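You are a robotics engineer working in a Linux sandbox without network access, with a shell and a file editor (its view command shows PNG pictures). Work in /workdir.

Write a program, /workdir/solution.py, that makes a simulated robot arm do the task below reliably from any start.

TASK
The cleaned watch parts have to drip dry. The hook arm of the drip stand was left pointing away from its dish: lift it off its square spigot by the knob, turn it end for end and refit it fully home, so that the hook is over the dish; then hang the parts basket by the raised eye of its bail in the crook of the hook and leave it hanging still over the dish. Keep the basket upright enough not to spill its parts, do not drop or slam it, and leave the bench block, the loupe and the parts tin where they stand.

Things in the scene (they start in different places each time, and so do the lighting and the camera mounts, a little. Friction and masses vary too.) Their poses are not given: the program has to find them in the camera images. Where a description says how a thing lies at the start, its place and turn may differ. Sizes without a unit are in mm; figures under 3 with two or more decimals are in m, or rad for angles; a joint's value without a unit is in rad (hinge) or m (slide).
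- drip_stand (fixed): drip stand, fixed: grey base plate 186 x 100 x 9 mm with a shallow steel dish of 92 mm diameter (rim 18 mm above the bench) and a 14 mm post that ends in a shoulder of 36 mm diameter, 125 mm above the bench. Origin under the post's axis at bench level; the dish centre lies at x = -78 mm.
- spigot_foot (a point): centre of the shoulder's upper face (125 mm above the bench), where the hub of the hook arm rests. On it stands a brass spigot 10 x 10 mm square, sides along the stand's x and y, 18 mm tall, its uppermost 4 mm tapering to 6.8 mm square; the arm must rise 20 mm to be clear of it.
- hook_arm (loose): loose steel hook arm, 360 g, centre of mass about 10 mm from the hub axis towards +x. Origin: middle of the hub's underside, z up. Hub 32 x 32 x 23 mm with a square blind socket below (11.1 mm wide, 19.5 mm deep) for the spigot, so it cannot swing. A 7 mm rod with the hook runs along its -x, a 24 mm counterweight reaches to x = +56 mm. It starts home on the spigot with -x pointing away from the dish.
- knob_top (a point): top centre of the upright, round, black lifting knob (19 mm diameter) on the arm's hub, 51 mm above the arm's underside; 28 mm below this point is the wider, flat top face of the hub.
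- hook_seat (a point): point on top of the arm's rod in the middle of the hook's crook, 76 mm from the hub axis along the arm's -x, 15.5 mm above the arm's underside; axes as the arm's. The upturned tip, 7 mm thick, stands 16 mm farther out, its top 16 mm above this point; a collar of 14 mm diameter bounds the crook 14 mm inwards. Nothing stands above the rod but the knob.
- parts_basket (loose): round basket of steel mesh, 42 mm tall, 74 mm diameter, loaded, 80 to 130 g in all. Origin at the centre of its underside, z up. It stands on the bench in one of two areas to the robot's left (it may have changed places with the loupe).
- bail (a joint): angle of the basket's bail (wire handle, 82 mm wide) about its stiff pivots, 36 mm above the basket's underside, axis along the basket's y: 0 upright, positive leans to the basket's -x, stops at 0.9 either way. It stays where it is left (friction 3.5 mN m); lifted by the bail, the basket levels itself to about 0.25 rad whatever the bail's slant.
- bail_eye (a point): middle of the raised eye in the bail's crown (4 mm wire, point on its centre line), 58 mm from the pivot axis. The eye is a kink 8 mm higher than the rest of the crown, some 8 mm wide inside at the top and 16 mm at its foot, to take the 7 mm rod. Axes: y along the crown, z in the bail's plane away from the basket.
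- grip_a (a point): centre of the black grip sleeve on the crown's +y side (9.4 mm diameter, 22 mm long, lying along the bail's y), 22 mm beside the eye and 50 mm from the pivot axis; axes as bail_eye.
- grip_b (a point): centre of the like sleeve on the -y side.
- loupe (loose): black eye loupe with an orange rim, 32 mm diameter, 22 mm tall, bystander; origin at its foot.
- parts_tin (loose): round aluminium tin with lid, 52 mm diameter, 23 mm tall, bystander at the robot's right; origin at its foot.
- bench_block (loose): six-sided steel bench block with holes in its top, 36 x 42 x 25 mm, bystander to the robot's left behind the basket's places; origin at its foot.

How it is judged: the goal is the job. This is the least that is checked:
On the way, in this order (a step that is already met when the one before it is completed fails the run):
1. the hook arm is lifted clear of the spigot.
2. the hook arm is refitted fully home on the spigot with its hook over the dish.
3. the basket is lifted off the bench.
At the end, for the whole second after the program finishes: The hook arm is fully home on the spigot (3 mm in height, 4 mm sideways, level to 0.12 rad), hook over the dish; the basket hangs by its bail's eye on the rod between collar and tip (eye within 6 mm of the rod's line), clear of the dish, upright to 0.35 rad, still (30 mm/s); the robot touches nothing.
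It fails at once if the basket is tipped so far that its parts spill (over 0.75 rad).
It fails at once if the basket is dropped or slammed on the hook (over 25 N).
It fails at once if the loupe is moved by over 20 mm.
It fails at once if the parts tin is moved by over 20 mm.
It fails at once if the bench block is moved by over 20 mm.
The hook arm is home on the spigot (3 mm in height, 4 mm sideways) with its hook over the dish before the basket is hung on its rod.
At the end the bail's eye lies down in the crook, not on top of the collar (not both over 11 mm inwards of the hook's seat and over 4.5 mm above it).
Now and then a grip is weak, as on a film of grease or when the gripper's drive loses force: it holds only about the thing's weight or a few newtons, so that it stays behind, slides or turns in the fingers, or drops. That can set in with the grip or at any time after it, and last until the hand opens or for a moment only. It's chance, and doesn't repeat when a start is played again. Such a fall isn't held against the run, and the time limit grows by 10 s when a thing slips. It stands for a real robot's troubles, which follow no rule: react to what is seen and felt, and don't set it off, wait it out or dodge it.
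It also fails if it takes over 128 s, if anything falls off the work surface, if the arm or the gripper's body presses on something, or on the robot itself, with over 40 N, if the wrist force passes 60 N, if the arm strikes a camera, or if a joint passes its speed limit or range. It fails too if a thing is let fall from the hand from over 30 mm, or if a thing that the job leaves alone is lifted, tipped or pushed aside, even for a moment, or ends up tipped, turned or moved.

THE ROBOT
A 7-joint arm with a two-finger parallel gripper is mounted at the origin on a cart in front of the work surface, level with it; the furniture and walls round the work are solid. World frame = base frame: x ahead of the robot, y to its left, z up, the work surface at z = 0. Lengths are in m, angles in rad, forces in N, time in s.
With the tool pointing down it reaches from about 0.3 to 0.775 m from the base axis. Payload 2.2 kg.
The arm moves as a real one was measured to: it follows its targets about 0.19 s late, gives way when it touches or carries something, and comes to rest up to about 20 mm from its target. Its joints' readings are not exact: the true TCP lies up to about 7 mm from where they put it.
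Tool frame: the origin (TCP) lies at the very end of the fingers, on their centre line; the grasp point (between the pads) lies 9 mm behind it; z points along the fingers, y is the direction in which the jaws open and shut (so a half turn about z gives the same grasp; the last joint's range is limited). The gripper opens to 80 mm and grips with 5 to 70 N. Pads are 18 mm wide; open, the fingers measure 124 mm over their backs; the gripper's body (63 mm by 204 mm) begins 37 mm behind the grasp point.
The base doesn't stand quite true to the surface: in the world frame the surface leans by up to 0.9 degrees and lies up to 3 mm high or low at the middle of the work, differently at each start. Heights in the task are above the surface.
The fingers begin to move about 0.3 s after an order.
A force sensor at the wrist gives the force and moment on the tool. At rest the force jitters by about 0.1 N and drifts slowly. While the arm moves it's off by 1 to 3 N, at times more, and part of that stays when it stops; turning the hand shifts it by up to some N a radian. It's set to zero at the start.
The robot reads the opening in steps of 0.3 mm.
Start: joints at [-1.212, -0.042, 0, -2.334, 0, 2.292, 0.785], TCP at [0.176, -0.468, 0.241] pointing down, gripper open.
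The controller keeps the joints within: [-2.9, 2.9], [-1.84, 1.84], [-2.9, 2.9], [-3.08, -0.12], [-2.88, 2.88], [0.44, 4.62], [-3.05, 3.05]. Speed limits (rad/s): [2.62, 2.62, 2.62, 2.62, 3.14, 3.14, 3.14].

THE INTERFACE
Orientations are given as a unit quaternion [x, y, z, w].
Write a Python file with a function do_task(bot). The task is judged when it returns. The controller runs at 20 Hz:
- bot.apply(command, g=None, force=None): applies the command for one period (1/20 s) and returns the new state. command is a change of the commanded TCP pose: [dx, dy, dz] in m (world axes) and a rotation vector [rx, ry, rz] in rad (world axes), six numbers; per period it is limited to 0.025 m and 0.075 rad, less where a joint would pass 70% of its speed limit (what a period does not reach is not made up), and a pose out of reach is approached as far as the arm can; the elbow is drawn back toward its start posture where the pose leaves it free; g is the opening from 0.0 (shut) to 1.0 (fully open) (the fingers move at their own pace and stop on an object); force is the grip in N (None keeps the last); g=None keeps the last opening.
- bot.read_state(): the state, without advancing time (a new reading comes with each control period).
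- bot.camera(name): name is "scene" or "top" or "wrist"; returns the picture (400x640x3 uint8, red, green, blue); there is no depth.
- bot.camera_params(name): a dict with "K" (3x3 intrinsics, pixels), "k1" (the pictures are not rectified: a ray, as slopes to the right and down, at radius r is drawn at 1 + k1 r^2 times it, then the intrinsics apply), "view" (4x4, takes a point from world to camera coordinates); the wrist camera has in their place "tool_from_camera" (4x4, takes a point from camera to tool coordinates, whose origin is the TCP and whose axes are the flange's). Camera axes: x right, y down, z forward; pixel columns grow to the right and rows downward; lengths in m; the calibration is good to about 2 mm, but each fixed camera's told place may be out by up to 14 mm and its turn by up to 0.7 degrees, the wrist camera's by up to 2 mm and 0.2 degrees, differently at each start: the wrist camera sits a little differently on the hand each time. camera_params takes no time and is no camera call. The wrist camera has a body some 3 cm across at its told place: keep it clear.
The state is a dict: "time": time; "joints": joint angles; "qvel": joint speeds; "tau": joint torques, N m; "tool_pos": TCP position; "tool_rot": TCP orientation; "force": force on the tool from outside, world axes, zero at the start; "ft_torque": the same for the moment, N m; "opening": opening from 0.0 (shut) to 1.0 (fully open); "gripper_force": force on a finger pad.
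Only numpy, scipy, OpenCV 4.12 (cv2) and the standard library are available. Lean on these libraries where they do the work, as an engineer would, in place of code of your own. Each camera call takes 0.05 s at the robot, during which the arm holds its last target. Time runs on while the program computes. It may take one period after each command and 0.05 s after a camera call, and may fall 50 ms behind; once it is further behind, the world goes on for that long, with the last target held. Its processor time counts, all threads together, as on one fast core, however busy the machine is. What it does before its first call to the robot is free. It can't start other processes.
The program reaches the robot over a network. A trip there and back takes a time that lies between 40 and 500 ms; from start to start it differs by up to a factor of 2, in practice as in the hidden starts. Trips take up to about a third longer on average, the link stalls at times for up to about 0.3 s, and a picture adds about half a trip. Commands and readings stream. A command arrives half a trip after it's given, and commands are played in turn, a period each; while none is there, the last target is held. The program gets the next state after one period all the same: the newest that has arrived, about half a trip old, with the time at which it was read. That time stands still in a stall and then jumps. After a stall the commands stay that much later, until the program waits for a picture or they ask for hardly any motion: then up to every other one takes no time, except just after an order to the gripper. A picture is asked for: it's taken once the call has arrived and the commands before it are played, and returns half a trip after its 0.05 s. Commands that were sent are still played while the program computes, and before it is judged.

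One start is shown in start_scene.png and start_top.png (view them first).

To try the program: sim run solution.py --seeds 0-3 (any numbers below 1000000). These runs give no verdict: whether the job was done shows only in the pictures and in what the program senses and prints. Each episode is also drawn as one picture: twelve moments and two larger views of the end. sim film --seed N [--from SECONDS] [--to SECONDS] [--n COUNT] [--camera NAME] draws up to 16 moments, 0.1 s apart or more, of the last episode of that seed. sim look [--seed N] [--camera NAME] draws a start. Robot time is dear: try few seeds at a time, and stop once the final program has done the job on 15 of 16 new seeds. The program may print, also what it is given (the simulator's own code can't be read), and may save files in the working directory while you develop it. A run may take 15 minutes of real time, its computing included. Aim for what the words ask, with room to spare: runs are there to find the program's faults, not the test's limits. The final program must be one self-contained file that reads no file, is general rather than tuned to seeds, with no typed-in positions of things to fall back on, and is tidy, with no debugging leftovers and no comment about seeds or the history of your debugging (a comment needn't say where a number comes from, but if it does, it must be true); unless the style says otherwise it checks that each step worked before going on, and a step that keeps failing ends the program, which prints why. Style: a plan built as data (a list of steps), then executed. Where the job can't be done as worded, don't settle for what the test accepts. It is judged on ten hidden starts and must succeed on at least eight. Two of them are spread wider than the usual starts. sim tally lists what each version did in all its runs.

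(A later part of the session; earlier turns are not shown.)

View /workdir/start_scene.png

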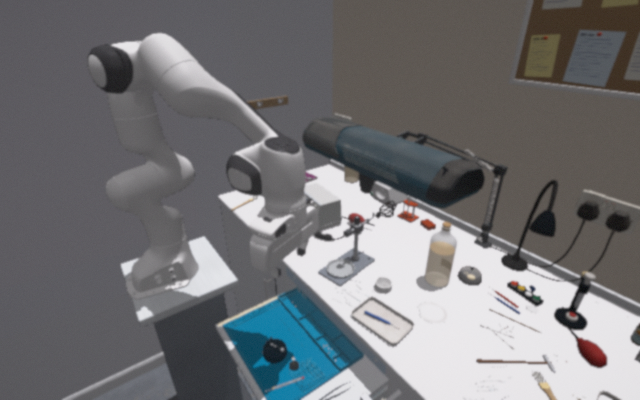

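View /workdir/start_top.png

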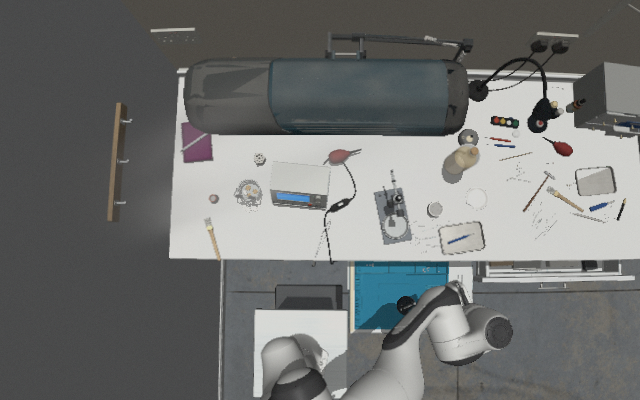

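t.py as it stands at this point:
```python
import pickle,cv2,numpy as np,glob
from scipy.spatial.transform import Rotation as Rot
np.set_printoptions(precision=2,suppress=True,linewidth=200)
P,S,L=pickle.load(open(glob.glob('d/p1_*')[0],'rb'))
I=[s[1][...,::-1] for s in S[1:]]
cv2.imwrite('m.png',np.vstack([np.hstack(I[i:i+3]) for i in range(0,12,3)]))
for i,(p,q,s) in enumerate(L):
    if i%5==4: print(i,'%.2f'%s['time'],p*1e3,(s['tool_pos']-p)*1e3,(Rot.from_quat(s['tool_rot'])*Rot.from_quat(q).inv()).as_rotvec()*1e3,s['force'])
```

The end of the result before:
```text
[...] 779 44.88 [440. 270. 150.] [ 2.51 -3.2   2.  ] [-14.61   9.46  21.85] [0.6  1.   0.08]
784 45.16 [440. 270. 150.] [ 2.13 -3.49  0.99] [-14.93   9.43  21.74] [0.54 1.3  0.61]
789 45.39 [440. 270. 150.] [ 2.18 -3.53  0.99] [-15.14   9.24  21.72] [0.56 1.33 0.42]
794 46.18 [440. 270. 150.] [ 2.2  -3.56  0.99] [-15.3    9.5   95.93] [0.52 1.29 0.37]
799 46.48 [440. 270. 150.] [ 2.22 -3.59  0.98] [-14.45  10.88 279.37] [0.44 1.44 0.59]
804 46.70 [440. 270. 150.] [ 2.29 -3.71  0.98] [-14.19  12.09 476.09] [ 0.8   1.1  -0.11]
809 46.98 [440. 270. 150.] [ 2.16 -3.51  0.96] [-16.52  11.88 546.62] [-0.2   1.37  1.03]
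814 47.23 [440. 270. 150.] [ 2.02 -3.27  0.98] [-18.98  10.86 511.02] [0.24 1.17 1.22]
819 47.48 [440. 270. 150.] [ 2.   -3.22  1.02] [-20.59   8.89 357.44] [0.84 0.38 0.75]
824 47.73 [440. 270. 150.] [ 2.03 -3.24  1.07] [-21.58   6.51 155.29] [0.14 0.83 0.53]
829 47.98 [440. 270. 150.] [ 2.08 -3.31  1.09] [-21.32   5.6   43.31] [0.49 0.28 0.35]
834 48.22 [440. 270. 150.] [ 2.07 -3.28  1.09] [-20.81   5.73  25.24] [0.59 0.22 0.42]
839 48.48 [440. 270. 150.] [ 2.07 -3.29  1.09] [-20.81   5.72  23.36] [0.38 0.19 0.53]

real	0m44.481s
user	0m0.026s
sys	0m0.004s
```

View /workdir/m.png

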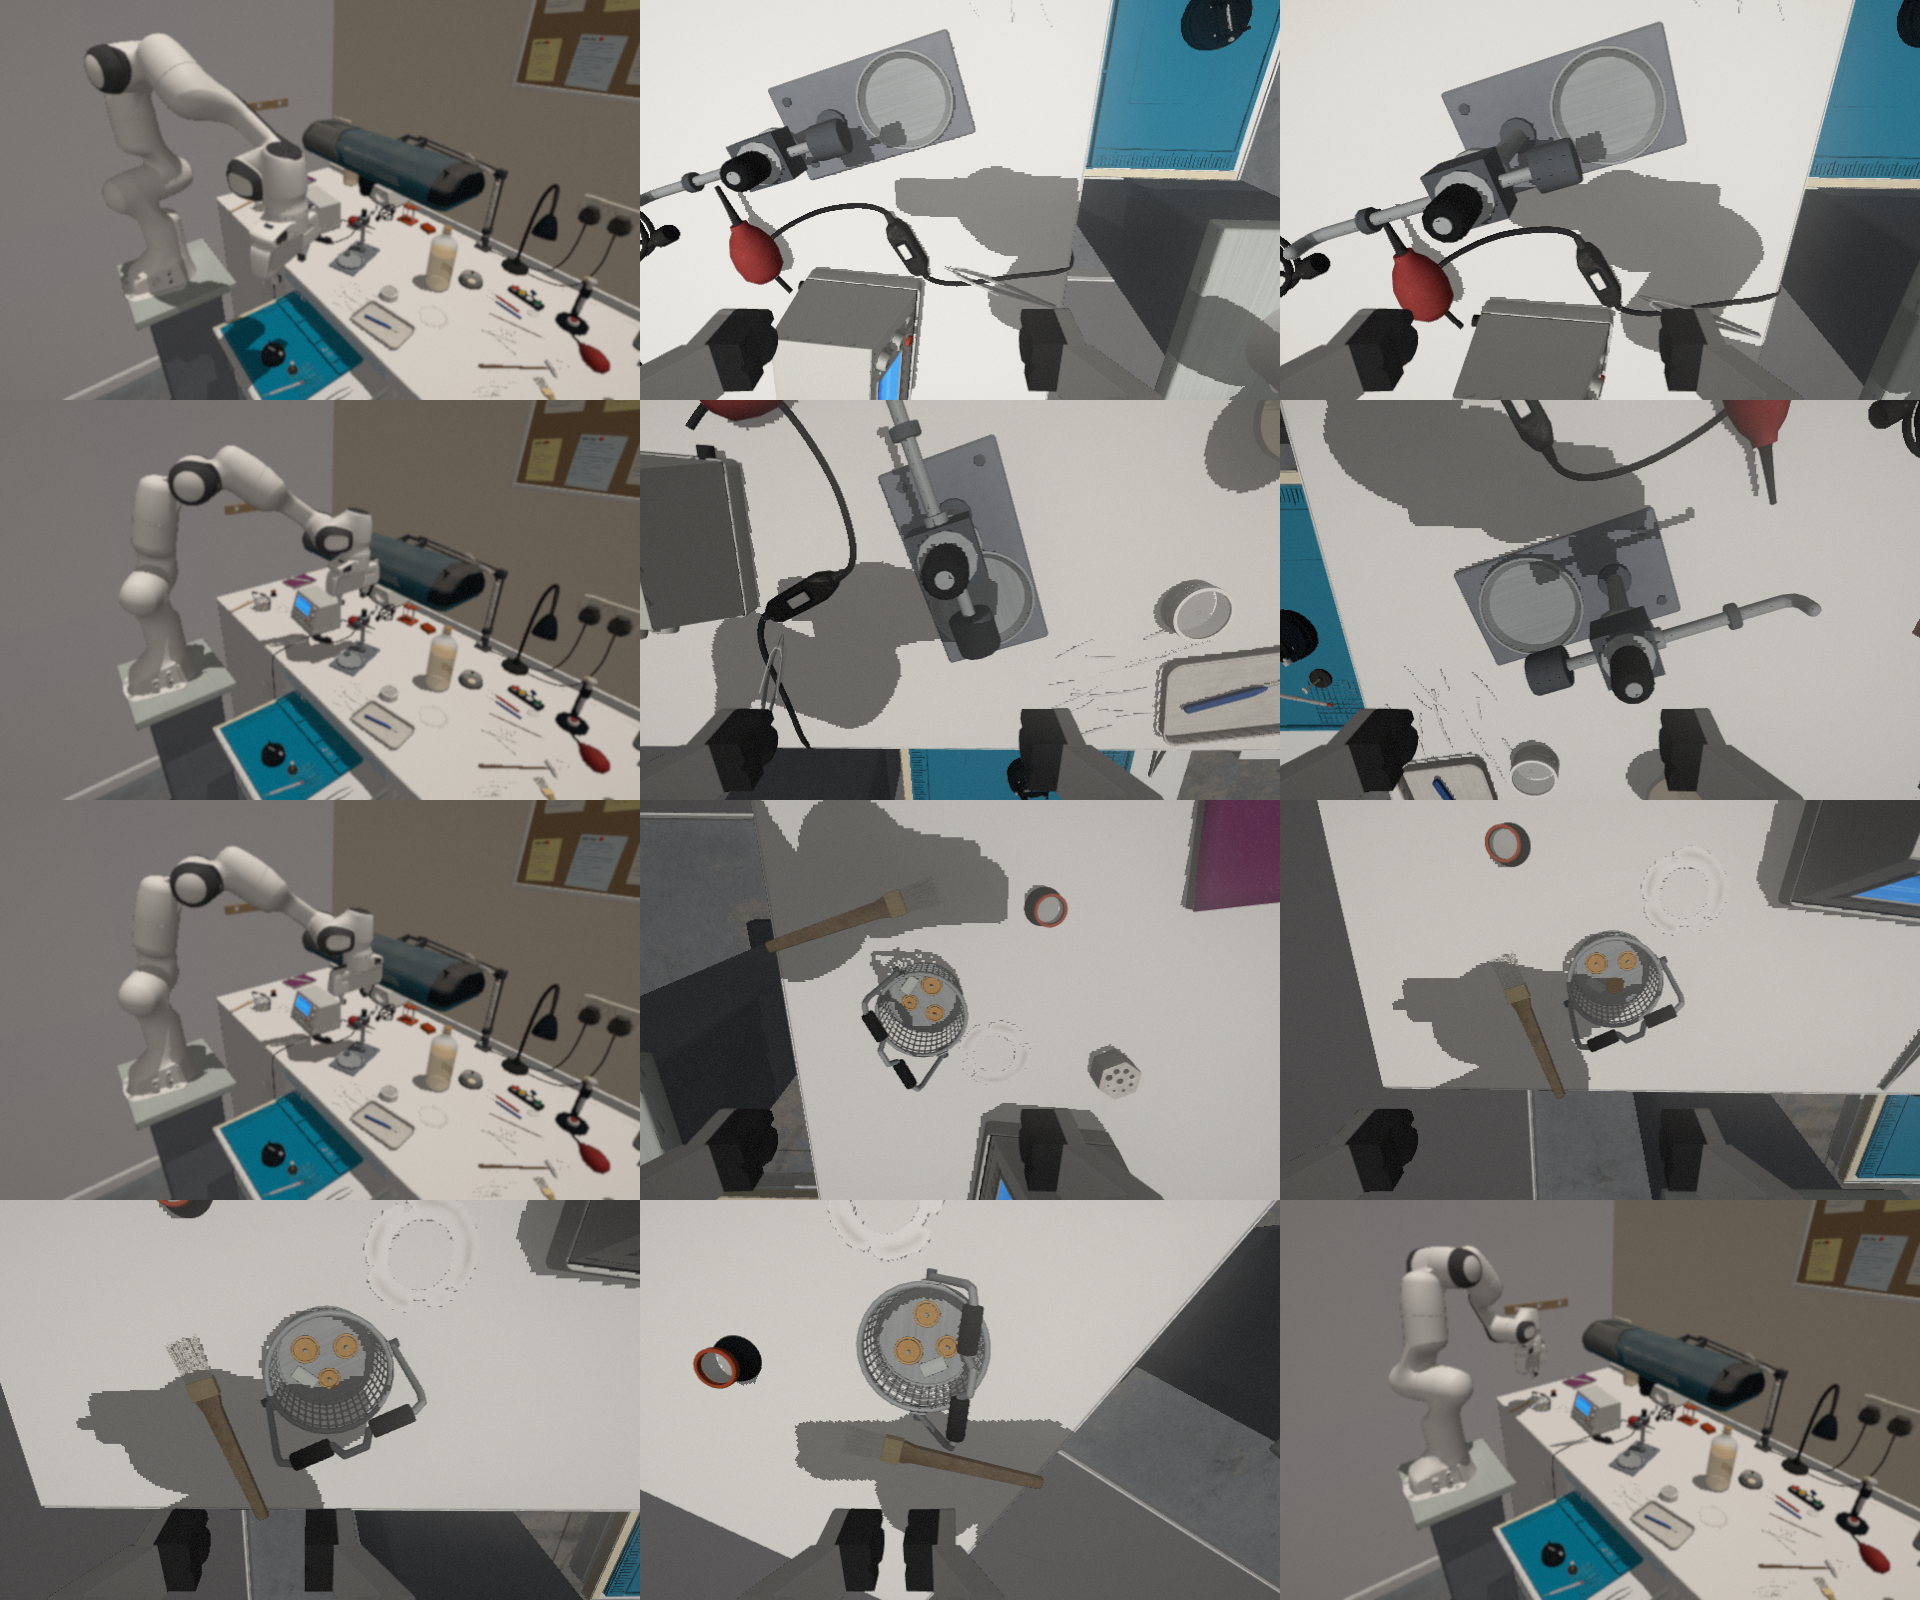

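```bash
cd /workdir; cat > kin.py <<'E'
import numpy as np
from scipy.spatial.transform import Rotation as Rot
DH=[(0,.333,0),(0,0,-1),(0,.316,1),(.0825,0,1),(-.0825,.384,-1),(0,0,1),(.088,0,1)]
def fk(q,L=.107+.1124):
    T=np.eye(4);Z=[];O=[]
    for (a,d,al),t in zip(DH,q):
        ca,sa=1-abs(al),al;c,s=np.cos(t),np.sin(t)
        T=T@np.array([[c,-s,0,a],[s*ca,c*ca,-sa,-d*sa],[s*sa,c*sa,ca,d*ca],[0,0,0,1]]);Z.append(T[:3,2]);O.append(T[:3,3])
    p=T[:3,3]+L*T[:3,2];R=T[:3,:3]@Rot.from_euler('z',-np.pi/4).as_matrix()
    return p,R,np.vstack([np.cross(Z,p-np.array(O)).T,np.array(Z).T])
E
cat > t.py <<'E'
import pickle,cv2,numpy as np,glob
from kin import *
np.set_printoptions(precision=1,suppress=True,linewidth=200)
P,S,L=pickle.load(open(glob.glob('d/p1_*')[0],'rb'))
for i in (0,300,700):
    s=L[i][2];p,R,J=fk(s['joints']);print((p-s['tool_pos'])*1e3,(Rot.from_matrix(R)*Rot.from_quat(s['tool_rot']).inv()).as_rotvec()*1e3)
q0=L[0][2]['joints'].copy();q=q0.copy();Q=[]
for p,r,s in L:
    for k in range(3):
        a,R,J=fk(q);e=np.r_[p-a,(Rot.from_quat(r)*Rot.from_matrix(R).inv()).as_rotvec()];Ji=np.linalg.pinv(J)
        q=q+Ji@e+(np.eye(7)-Ji@J)@(q0-q)*.1*(k==0)
    Q.append(q)
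Q=np.array(Q);M=np.array([l[2]['joints'] for l in L])
im=np.full((7*200,1700,3),255,np.uint8)
for j in range(7):
    for k in (-10,-5,0,5,10): cv2.line(im,(0,j*200+100+k*5),(1700,j*200+100+k*5),(200,200,200) if k else (0,0,0))
    e=(Q[:-7,j]-M[7:,j])*5e3
    cv2.polylines(im,[np.c_[np.arange(len(e))*2,j*200+100-np.clip(e,-99,99)].astype(np.int32)],0,(255,0,0))
    e=np.diff(M[7:,j])*20*2e3
    cv2.polylines(im,[np.c_[np.arange(len(e))*2,j*200+100-np.clip(e,-99,99)].astype(np.int32)],0,(0,0,255))
cv2.imwrite('m.png',im)
for i in (69,119,179,239,299,359,419,479,539,599,679,739,789,839): print(i,(Q[i]-M[i])*1e3,M[i]*1e3)
E
python3 t.py
```

View /workdir/m.png

```text
[-0.   0.  -0.2] [ 0. -0.  0.]
[-0.  -0.  -0.2] [0. 0. 0.]
[-0.   0.  -0.2] [ 0. -0.  0.]
69 [-104.9    7.8  109.2   19.6  -13.8  -25.7   26.3] [ -729.6    29.2   231.5 -2149.4    -1.1  2190.3  1843.5]
119 [-92.6  10.2 101.2   8.4 -42.2  13.5  45.9] [ -543.7   280.9   105.5 -1963.1   -32.9  2224.9  1918. ]
179 [-137.8   13.4  150.4   14.9  -42.3   -1.2   53.5] [ -472.8   307.3    40.2 -1924.7   -32.9  2224.9  1918.1]
239 [-173.6  -16.5  184.8  -26.6  -46.5   13.6   45. ] [ -459.4   307.3    18.4 -1928.    -27.3  2224.9  1918.1]
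299 [-187.6  -25.8  199.9  -36.7  -51.    20.    60.6] [ -440.7   303.3    16.3 -1938.4   -24.3  2224.9  1921.8]
359 [-193.7  -12.5  202.9  -16.3  -49.9   13.6   41.4] [ -439.7   303.3     0.7 -1938.4   -24.   2224.9  1921.8]
419 [-204.1  -12.4  214.4   -5.8  -48.5  -12.8   40.5] [ -439.7   287.7     0.7 -1938.4   -24.   2224.9  1921.8]
479 [-193.7   -1.9  203.   -14.3  -50.    13.6   41.4] [ -439.7   292.7     0.7 -1940.4   -24.   2224.9  1921.8]
539 [-252.4   12.9  269.7  -12.2 -114.5    8.7   61.4] [ -544.9   292.7   108.9 -1941.1   -27.1  2224.9   376.8]
599 [-405.8   42.7  438.    -9.  -198.3   -3.1  118. ] [ -585.5   296.    150.6 -1941.1   -35.7  2224.9 -1188.6]
679 [-621.9   79.7  644.2   19.  -187.1  -21.9  151. ] [  255.9   116.6   276.7 -2204.6   -21.6  2316.4  -250.7]
739 [-694.3   48.   711.7   14.4 -130.6  -15.   120.6] [  483.3   116.6    49.  -2202.    -21.6  2316.4  1309.8]
789 [-667.    48.9  663.9   -7.7 -214.2    8.8  178.8] [  515.7   174.     28.  -2326.6   -21.6  2484.7  1324.3]
839 [-646.3   31.9  642.    -9.4 -181.2   14.4  154.4] [  598.7   174.    -52.2 -2326.6    -9.7  2484.8  2317. ]
```

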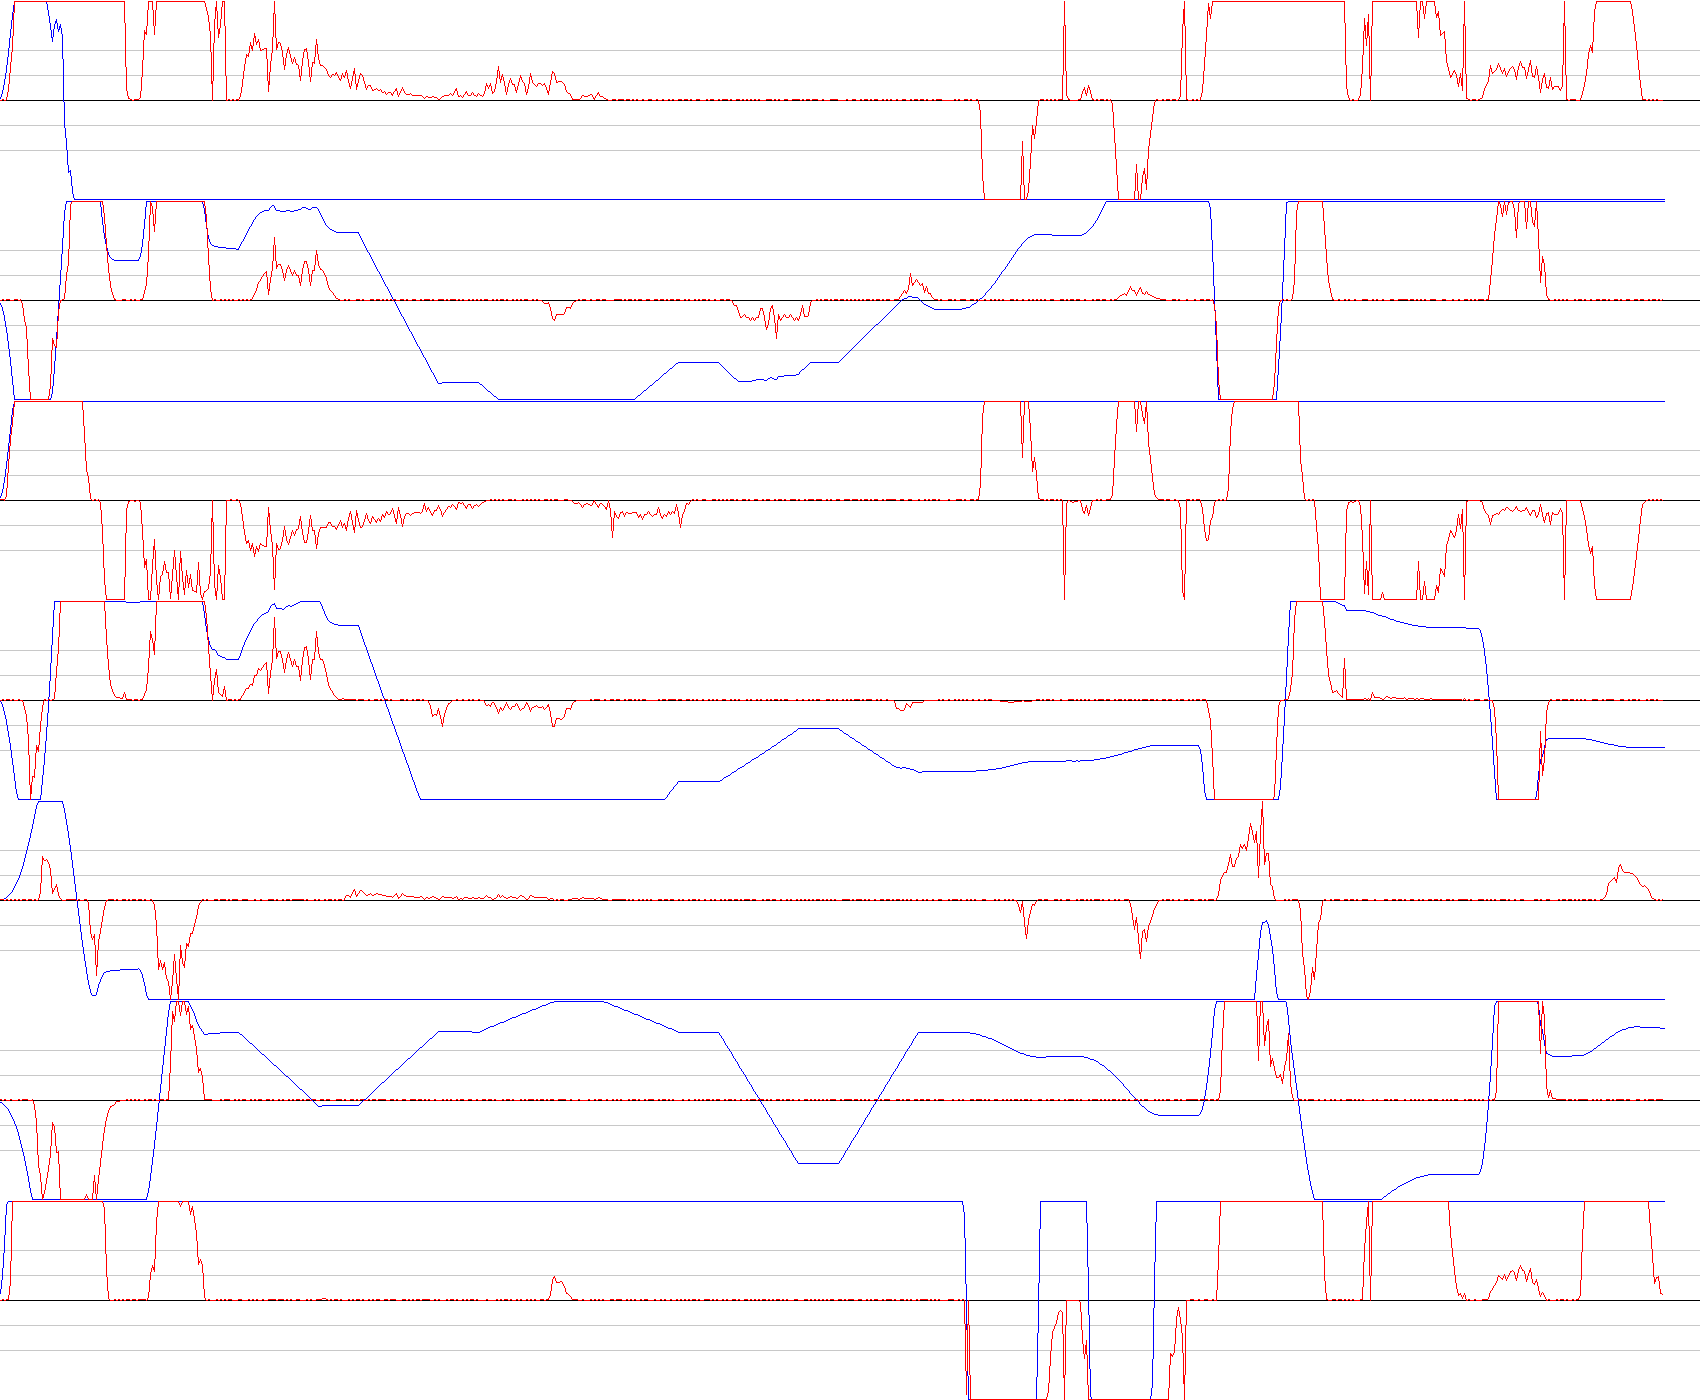

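```bash
cd /workdir; sed -i 's/.107+.1124/.2192/' kin.py; cat > t.py <<'E'
import pickle,cv2,numpy as np,glob
from kin import *
np.set_printoptions(precision=2,suppress=True,linewidth=200)
P,S,L=pickle.load(open(glob.glob('d/p1_*')[0],'rb'))
M=np.array([l[2]['joints'] for l in L])
def run(g):
  q0=L[0][2]['joints'].copy();q=q0.copy();Q=[]
  for p,r,s in L:
    for k in range(3):
        a,R,J=fk(q);e=np.r_[p-a,(Rot.from_quat(r)*Rot.from_matrix(R).inv()).as_rotvec()];Ji=np.linalg.pinv(J)
        q=q+Ji@e+(np.eye(7)-Ji@J)[:,2]*(-q[2])*g*(k==0)
    Q.append(q)
  return np.array(Q)
for g in (.03,.04,.045,.05,.06): print(g,np.std((run(g)[:-11]-M[11:])[:,2]))
Q=run(.05)
im=np.full((7*200,1700,3),255,np.uint8)
for j in range(7):
    for k in (-20,-10,0,10,20): cv2.line(im,(0,j*200+100+k*3),(1700,j*200+100+k*3),(200,200,200) if k else (0,0,0))
    e=(Q[:-11,j]-M[11:,j])*3e3
    cv2.polylines(im,[np.c_[np.arange(len(e))*2,j*200+100-np.clip(e,-99,99)].astype(np.int32)],0,(255,0,0))
    e=np.diff(M[11:,j])*20*1e3
    cv2.polylines(im,[np.c_[np.arange(len(e))*2,j*200+100-np.clip(e,-99,99)].astype(np.int32)],0,(0,0,255))
cv2.imwrite('m.png',im)
for i in (69,119,179,239,299,359,419,479,539,599,679,739,789,839): print(i,(Q[i]-M[i])*1e3,L[i][2]['tau'])
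for i in range(420,460,5): print(i,(Q[i-7]-M[i])*1e3,L[i][2]['tau'])
E
python3 t.py
```

View /workdir/m.png

```text
0.03 0.015852859764124032
0.04 0.013145974046166908
0.045 0.017703778627114315
0.05 0.022567126966318945
0.06 0.031208692251654246
69 [ 104.31    6.23 -101.68   19.35   -4.4   -25.11   19.49] [  0.99 -29.89  -0.08  23.49   0.01   1.74   0.33]
119 [ 59.28   4.85 -60.05   7.75  16.56  15.78   6.72] [  1.03 -38.25   0.95  22.84   0.33   3.1    0.4 ]
179 [ 28.69   8.28 -28.6   14.17  28.37   1.17   6.99] [  1.01 -39.05   0.4   23.07   1.31   2.73   0.45]
239 [ 16.28 -21.86 -16.74 -27.31  26.71  15.87  -3.9 ] [  1.   -40.52   0.19  21.24   1.4    2.72   0.14]
299 [ 14.46 -31.72 -13.52 -37.37  23.36  22.4   10.66] [  1.02 -41.21   0.21  21.2    1.33   2.88   0.42]
359 [ -0.22 -17.9   -2.47 -17.    24.61  15.86  -8.4 ] [  0.16 -40.79   0.07  22.11   1.28   2.92   0.01]
419 [ -1.52 -18.14  -1.1   -6.46  24.1  -10.55  -8.06] [  0.02 -40.87   0.11  22.91   1.36   2.13  -0.01]
479 [ -1.82  -7.29  -0.78 -14.98  24.    15.87  -7.99] [  0.07 -38.68   0.17  21.26   1.31   2.7    0.03]
539 [ 36.07  -6.6  -37.55 -14.19   1.39  15.65 -15.82] [  0.72 -38.39   1.03  21.13   0.13   2.86  -0.4 ]
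599 [ 60.61  -9.54 -62.14 -14.14   3.89  15.53 -16.36] [  1.18 -38.36   1.44  21.48   0.17   2.39  -0.46]
679 [ 131.52    4.67 -124.89   14.73   -3.12   -6.84   20.95] [  0.9  -31.17   0.74  22.29   0.19   2.37   0.26]
739 [ 54.46   3.29 -49.53  12.06  21.7   -6.63  12.81] [  0.91 -32.9   -0.09  22.26   1.23   2.54   0.45]
789 [ 32.42  -3.45 -25.82 -12.9   20.98  25.27  11.97] [  0.88 -32.3   -0.01  18.46   1.07   3.19   0.41]
839 [ -5.62  -3.3   10.09 -12.89  21.85  25.2   10.19] [  0.22 -32.19  -0.08  18.6    1.16   2.9    0.51]
420 [ -1.46 -18.14  -1.16  -6.46  24.12 -10.55  -8.07] [  0.02 -40.79   0.06  22.88   1.31   2.29   0.04]
425 [ -1.51 -18.14  -1.11  -6.46  24.1  -10.55  -8.06] [  0.1  -40.96   0.08  22.9    1.36   2.14   0.1 ]
430 [ -1.55 -16.59  -1.06  -7.56  24.09  -7.9   -8.05] [  0.01 -40.64   0.09  22.67   1.31   2.26   0.13]
435 [ -1.6  -14.64  -1.01  -8.93  24.08  -4.59  -8.04] [  0.05 -40.2    0.12  22.41   1.31   2.21   0.1 ]
440 [ -1.63 -12.68  -0.98 -10.28  24.06  -1.28  -8.03] [  0.02 -39.78   0.16  22.12   1.33   2.32  -0.03]
445 [ -1.66 -10.7   -0.94 -11.61  24.05   2.03  -8.03] [  0.02 -39.43   0.14  21.84   1.43   2.31   0.08]
450 [ -1.69  -8.71  -0.91 -12.92  24.05   5.33  -8.02] [  0.04 -39.05   0.2   21.49   1.31   2.31   0.02]
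455 [ -1.72  -6.71  -0.89 -14.18  24.04   8.63  -8.01] [  0.02 -38.57   0.12  21.21   1.34   2.38  -0.01]
```

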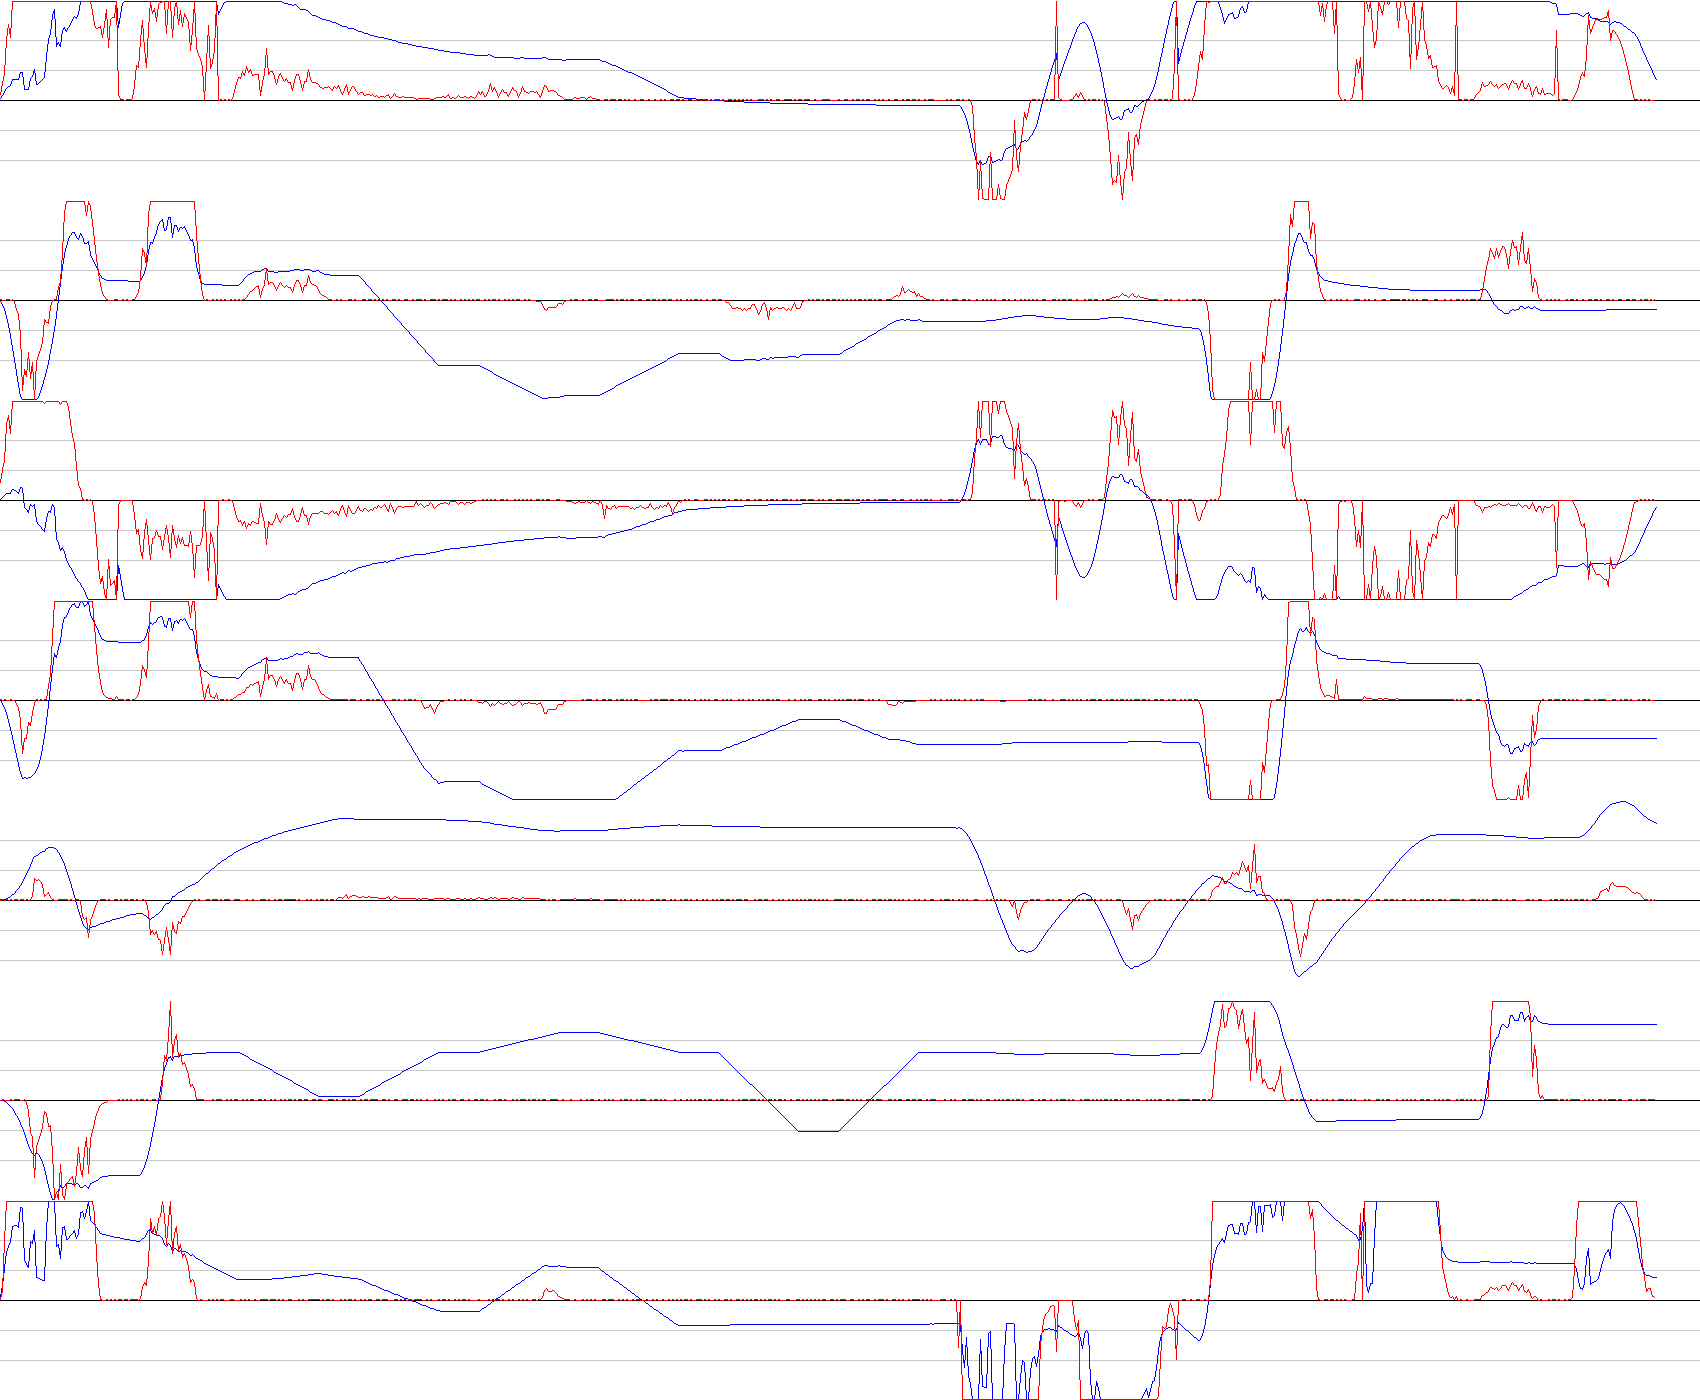

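```bash
cd /workdir; (cat kin.py; cat <<'E'
import pickle
def down(yaw): return Rot.from_euler('z',yaw)*Rot.from_euler('x',np.pi)
KQ=np.diag([40,30,50,25,35,25,10.]);KX=np.diag([400,400,400,15,15,15.]);F=np.array([.95,1.1,.9,1,.65,.55,.42])
def do_task(bot):
    P={n:bot.camera_params(n) for n in ("scene","top","wrist")}
    s=bot.read_state(); C=[s['tool_pos'].copy(),Rot.from_quat(s['tool_rot'])]; D=list(C); L=[];S=[];A=[0,2]
    def step(p,R,g=None):
        J=fk(bot.read_state()['joints'])[2]
        sg=1 if len(L)%A[1]<A[1]/2 else -1
        d=J@np.linalg.solve(KQ+J.T@KX@J,F*np.array([1,-1,1,1,1,1,-1]))*A[0]*sg
        p2=p+d[:3];R2=Rot.from_rotvec(d[3:])*R
        s=bot.apply(np.r_[p2-D[0],(R2*D[1].inv()).as_rotvec()],g); C[:]=p.copy(),R;D[:]=p2,R2; L.append((p.copy(),R.as_quat(),s,d))
    def move(p,R,T,w=1.,g=None):
        p=np.array(p);p0,R0=C;rv=(R*R0.inv()).as_rotvec();n=int(T*20)
        for i in range(1,n+1):
            u=i/n;u=u*u*(3-2*u);step(p0+u*(p-p0),Rot.from_rotvec(rv*u)*R0,g)
        for i in range(int(w*20)): step(p,R)
    def shot(n='wrist'):
        im=bot.camera(n);S.append((n,im,bot.read_state()))
    shot('top');shot('scene')
    move([.48,-.26,.28],down(-1.57),2.5);shot()
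    move([.55,-.26,.22],down(-1.57),1.5);shot()
    for a in ((1,4),(1.4,4),(1.4,2)):
        A[:]=a;move(C[0],C[1],0,1.5)
        for d in ([3,0,0],[0,3,0],[-3,0,3],[0,-3,-3]):
            move(C[0]+np.array(d)*1e-3,C[1],.05,1.45)
    shot();A[0]=0
    move([.55,-.26,.22],down(1.2),3);shot()
    move([.47,.30,.22],down(1.2),3);shot()
    move([.47,.33,.17],down(0),2);shot()
    pickle.dump((P,S,L),open('d/p2_%d.pkl'%int(P['top']['K'][0,0]*1000),'wb'))
E
) > p2.py
sim run p2.py --seeds 2
cat > t.py <<'E'
import pickle,cv2,numpy as np,glob
from scipy.spatial.transform import Rotation as Rot
np.set_printoptions(precision=2,suppress=True,linewidth=200)
P,S,L=pickle.load(open(glob.glob('d/p2_*')[0],'rb'))
I=[s[1][...,::-1] for s in S[2:]]
cv2.imwrite('m2.png',np.vstack([np.hstack(I[i:i+3]) for i in range(0,6,3)]))
print(L[125][3]*1e3)
im=np.full((7*200,1400,3),255,np.uint8)
L=L[110:570];p0=L[0][0]
X=np.array([np.r_[(s['tool_pos']-p0)*1e3,(Rot.from_quat(s['tool_rot'])*Rot.from_quat(q).inv()).as_rotvec()*3e2,s['force'][2]*3] for p,q,s,d in L]);Y=np.array([np.r_[(l[0]-p0)*1e3,0,0,0,0] for l in L])
for j in range(7):
    for k in range(-6,7): cv2.line(im,(0,j*200+100+k*14),(1700,j*200+100+k*14),(220,220,220))
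    for Z,c in ((X,(255,0,0)),(Y,(0,0,255))): cv2.polylines(im,[np.c_[np.arange(len(Z))*3,j*200+100-Z[:,j]*14].astype(np.int32)],0,c)
cv2.imwrite('m.png',im)
E
python3 t.py
```

View /workdir/m.png

View /workdir/m2.png

```text
seed 2: ran (46.92 s)
  peaks (forces smoothed over 0.04 s; joint_speed as a share of its limit): {'wrist_N': 1.22, 'joint_speed': 0.43}
seed 2 drawn, picture: /workdir/pics/film_3_2.png
1 run
[  2.83   1.66   3.22   6.28 -13.61  13.67]
```

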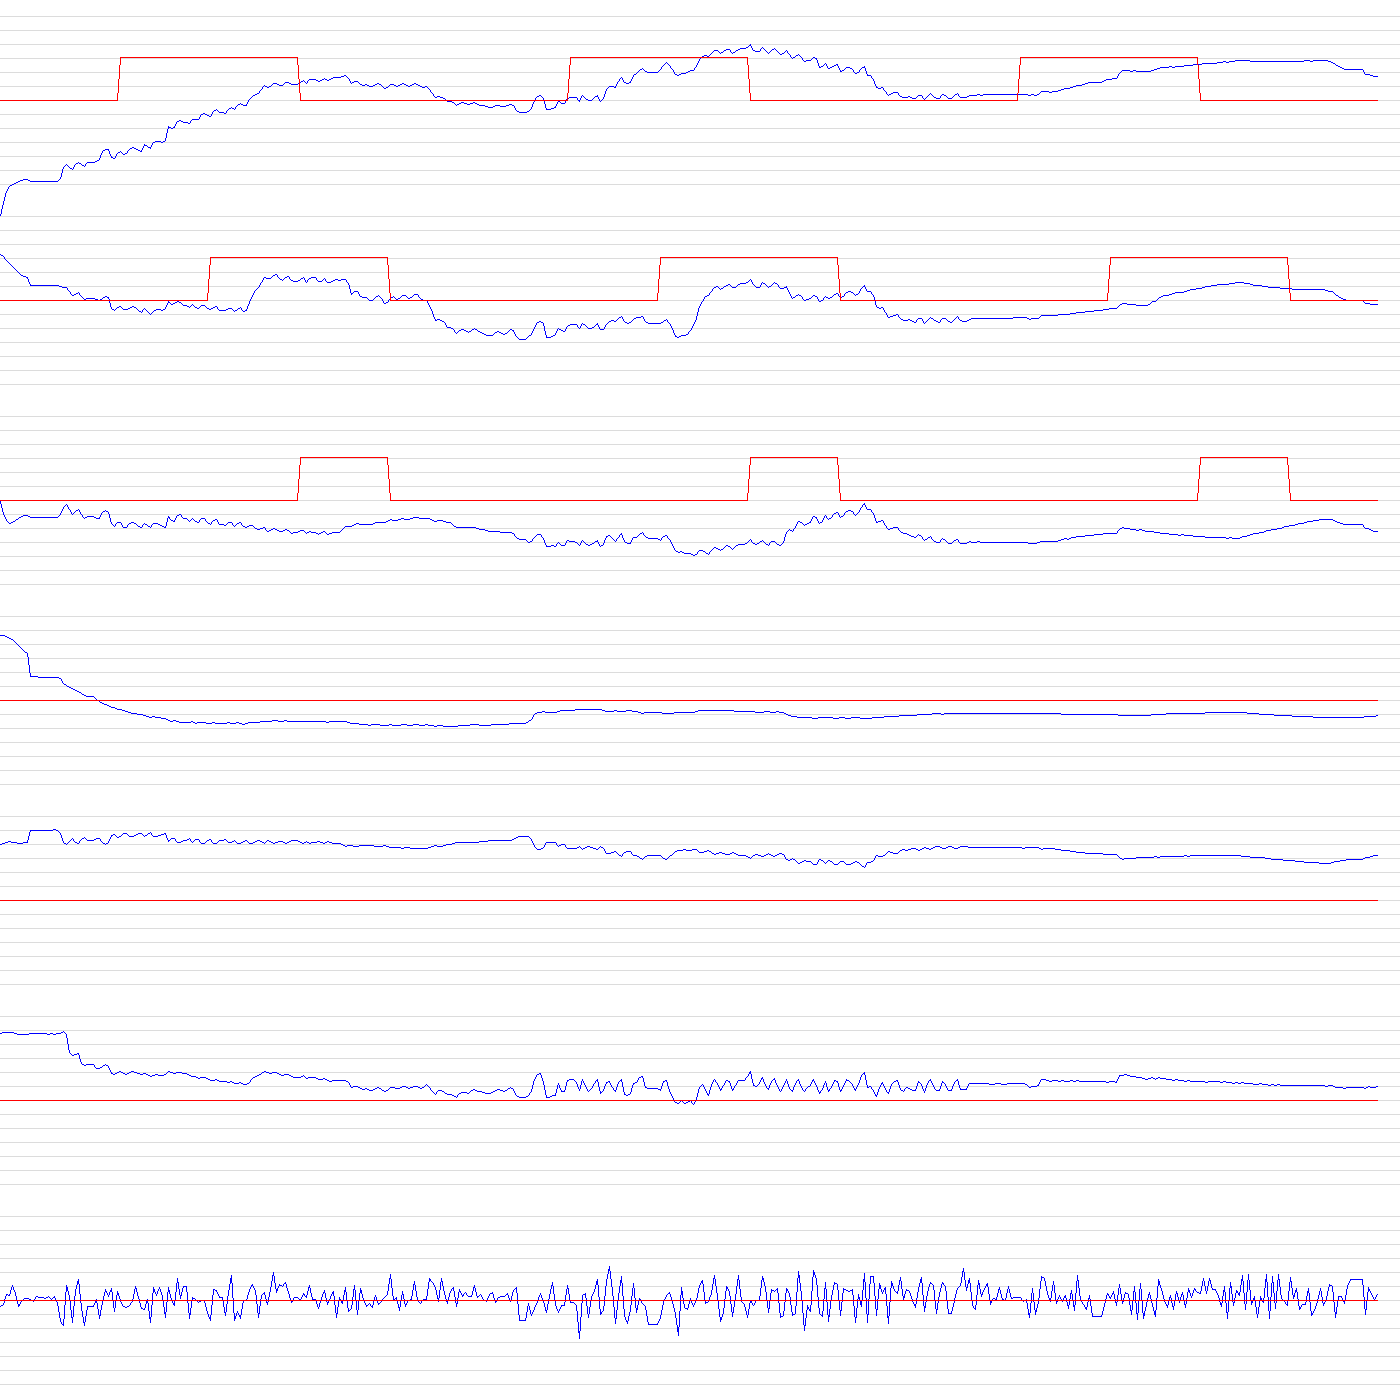

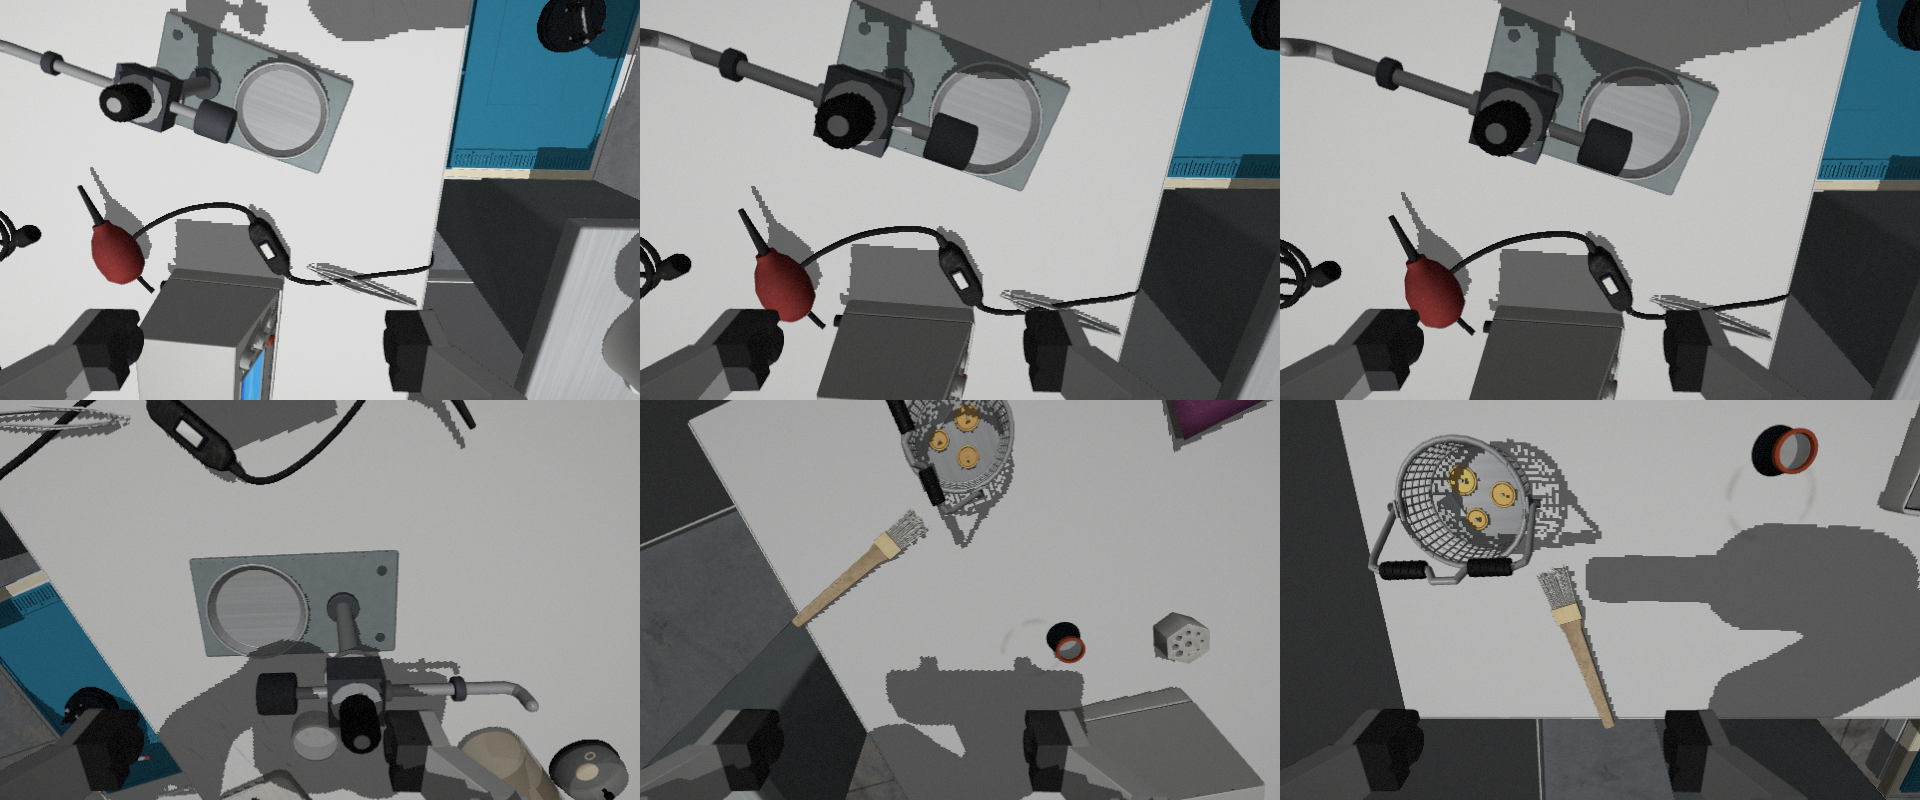

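```bash
cd /workdir; cat > t.py <<'E'
import pickle,cv2,numpy as np,glob
S1=pickle.load(open(glob.glob('d/p1_*')[0],'rb'))[1];S2=pickle.load(open(glob.glob('d/p2_*')[0],'rb'))[1]
def c(s,x,y,w=300): return cv2.resize((255*(s[1][y:y+w*2//3,x:x+w,::-1]/255.)**.7).astype(np.uint8),(900,600),interpolation=cv2.INTER_CUBIC)
cv2.imwrite('m.png',np.vstack([np.hstack([c(S1[6],240,110),c(S2[5],245,160)]),np.hstack([c(S1[10],220,90),c(S2[7],60,10)])]))
E
python3 t.py; for s in $(seq 10 33); do sim look --seed $s --camera top; done | tail -1
```

View /workdir/m.png

```text
picture: /workdir/pics/look_33.png
```

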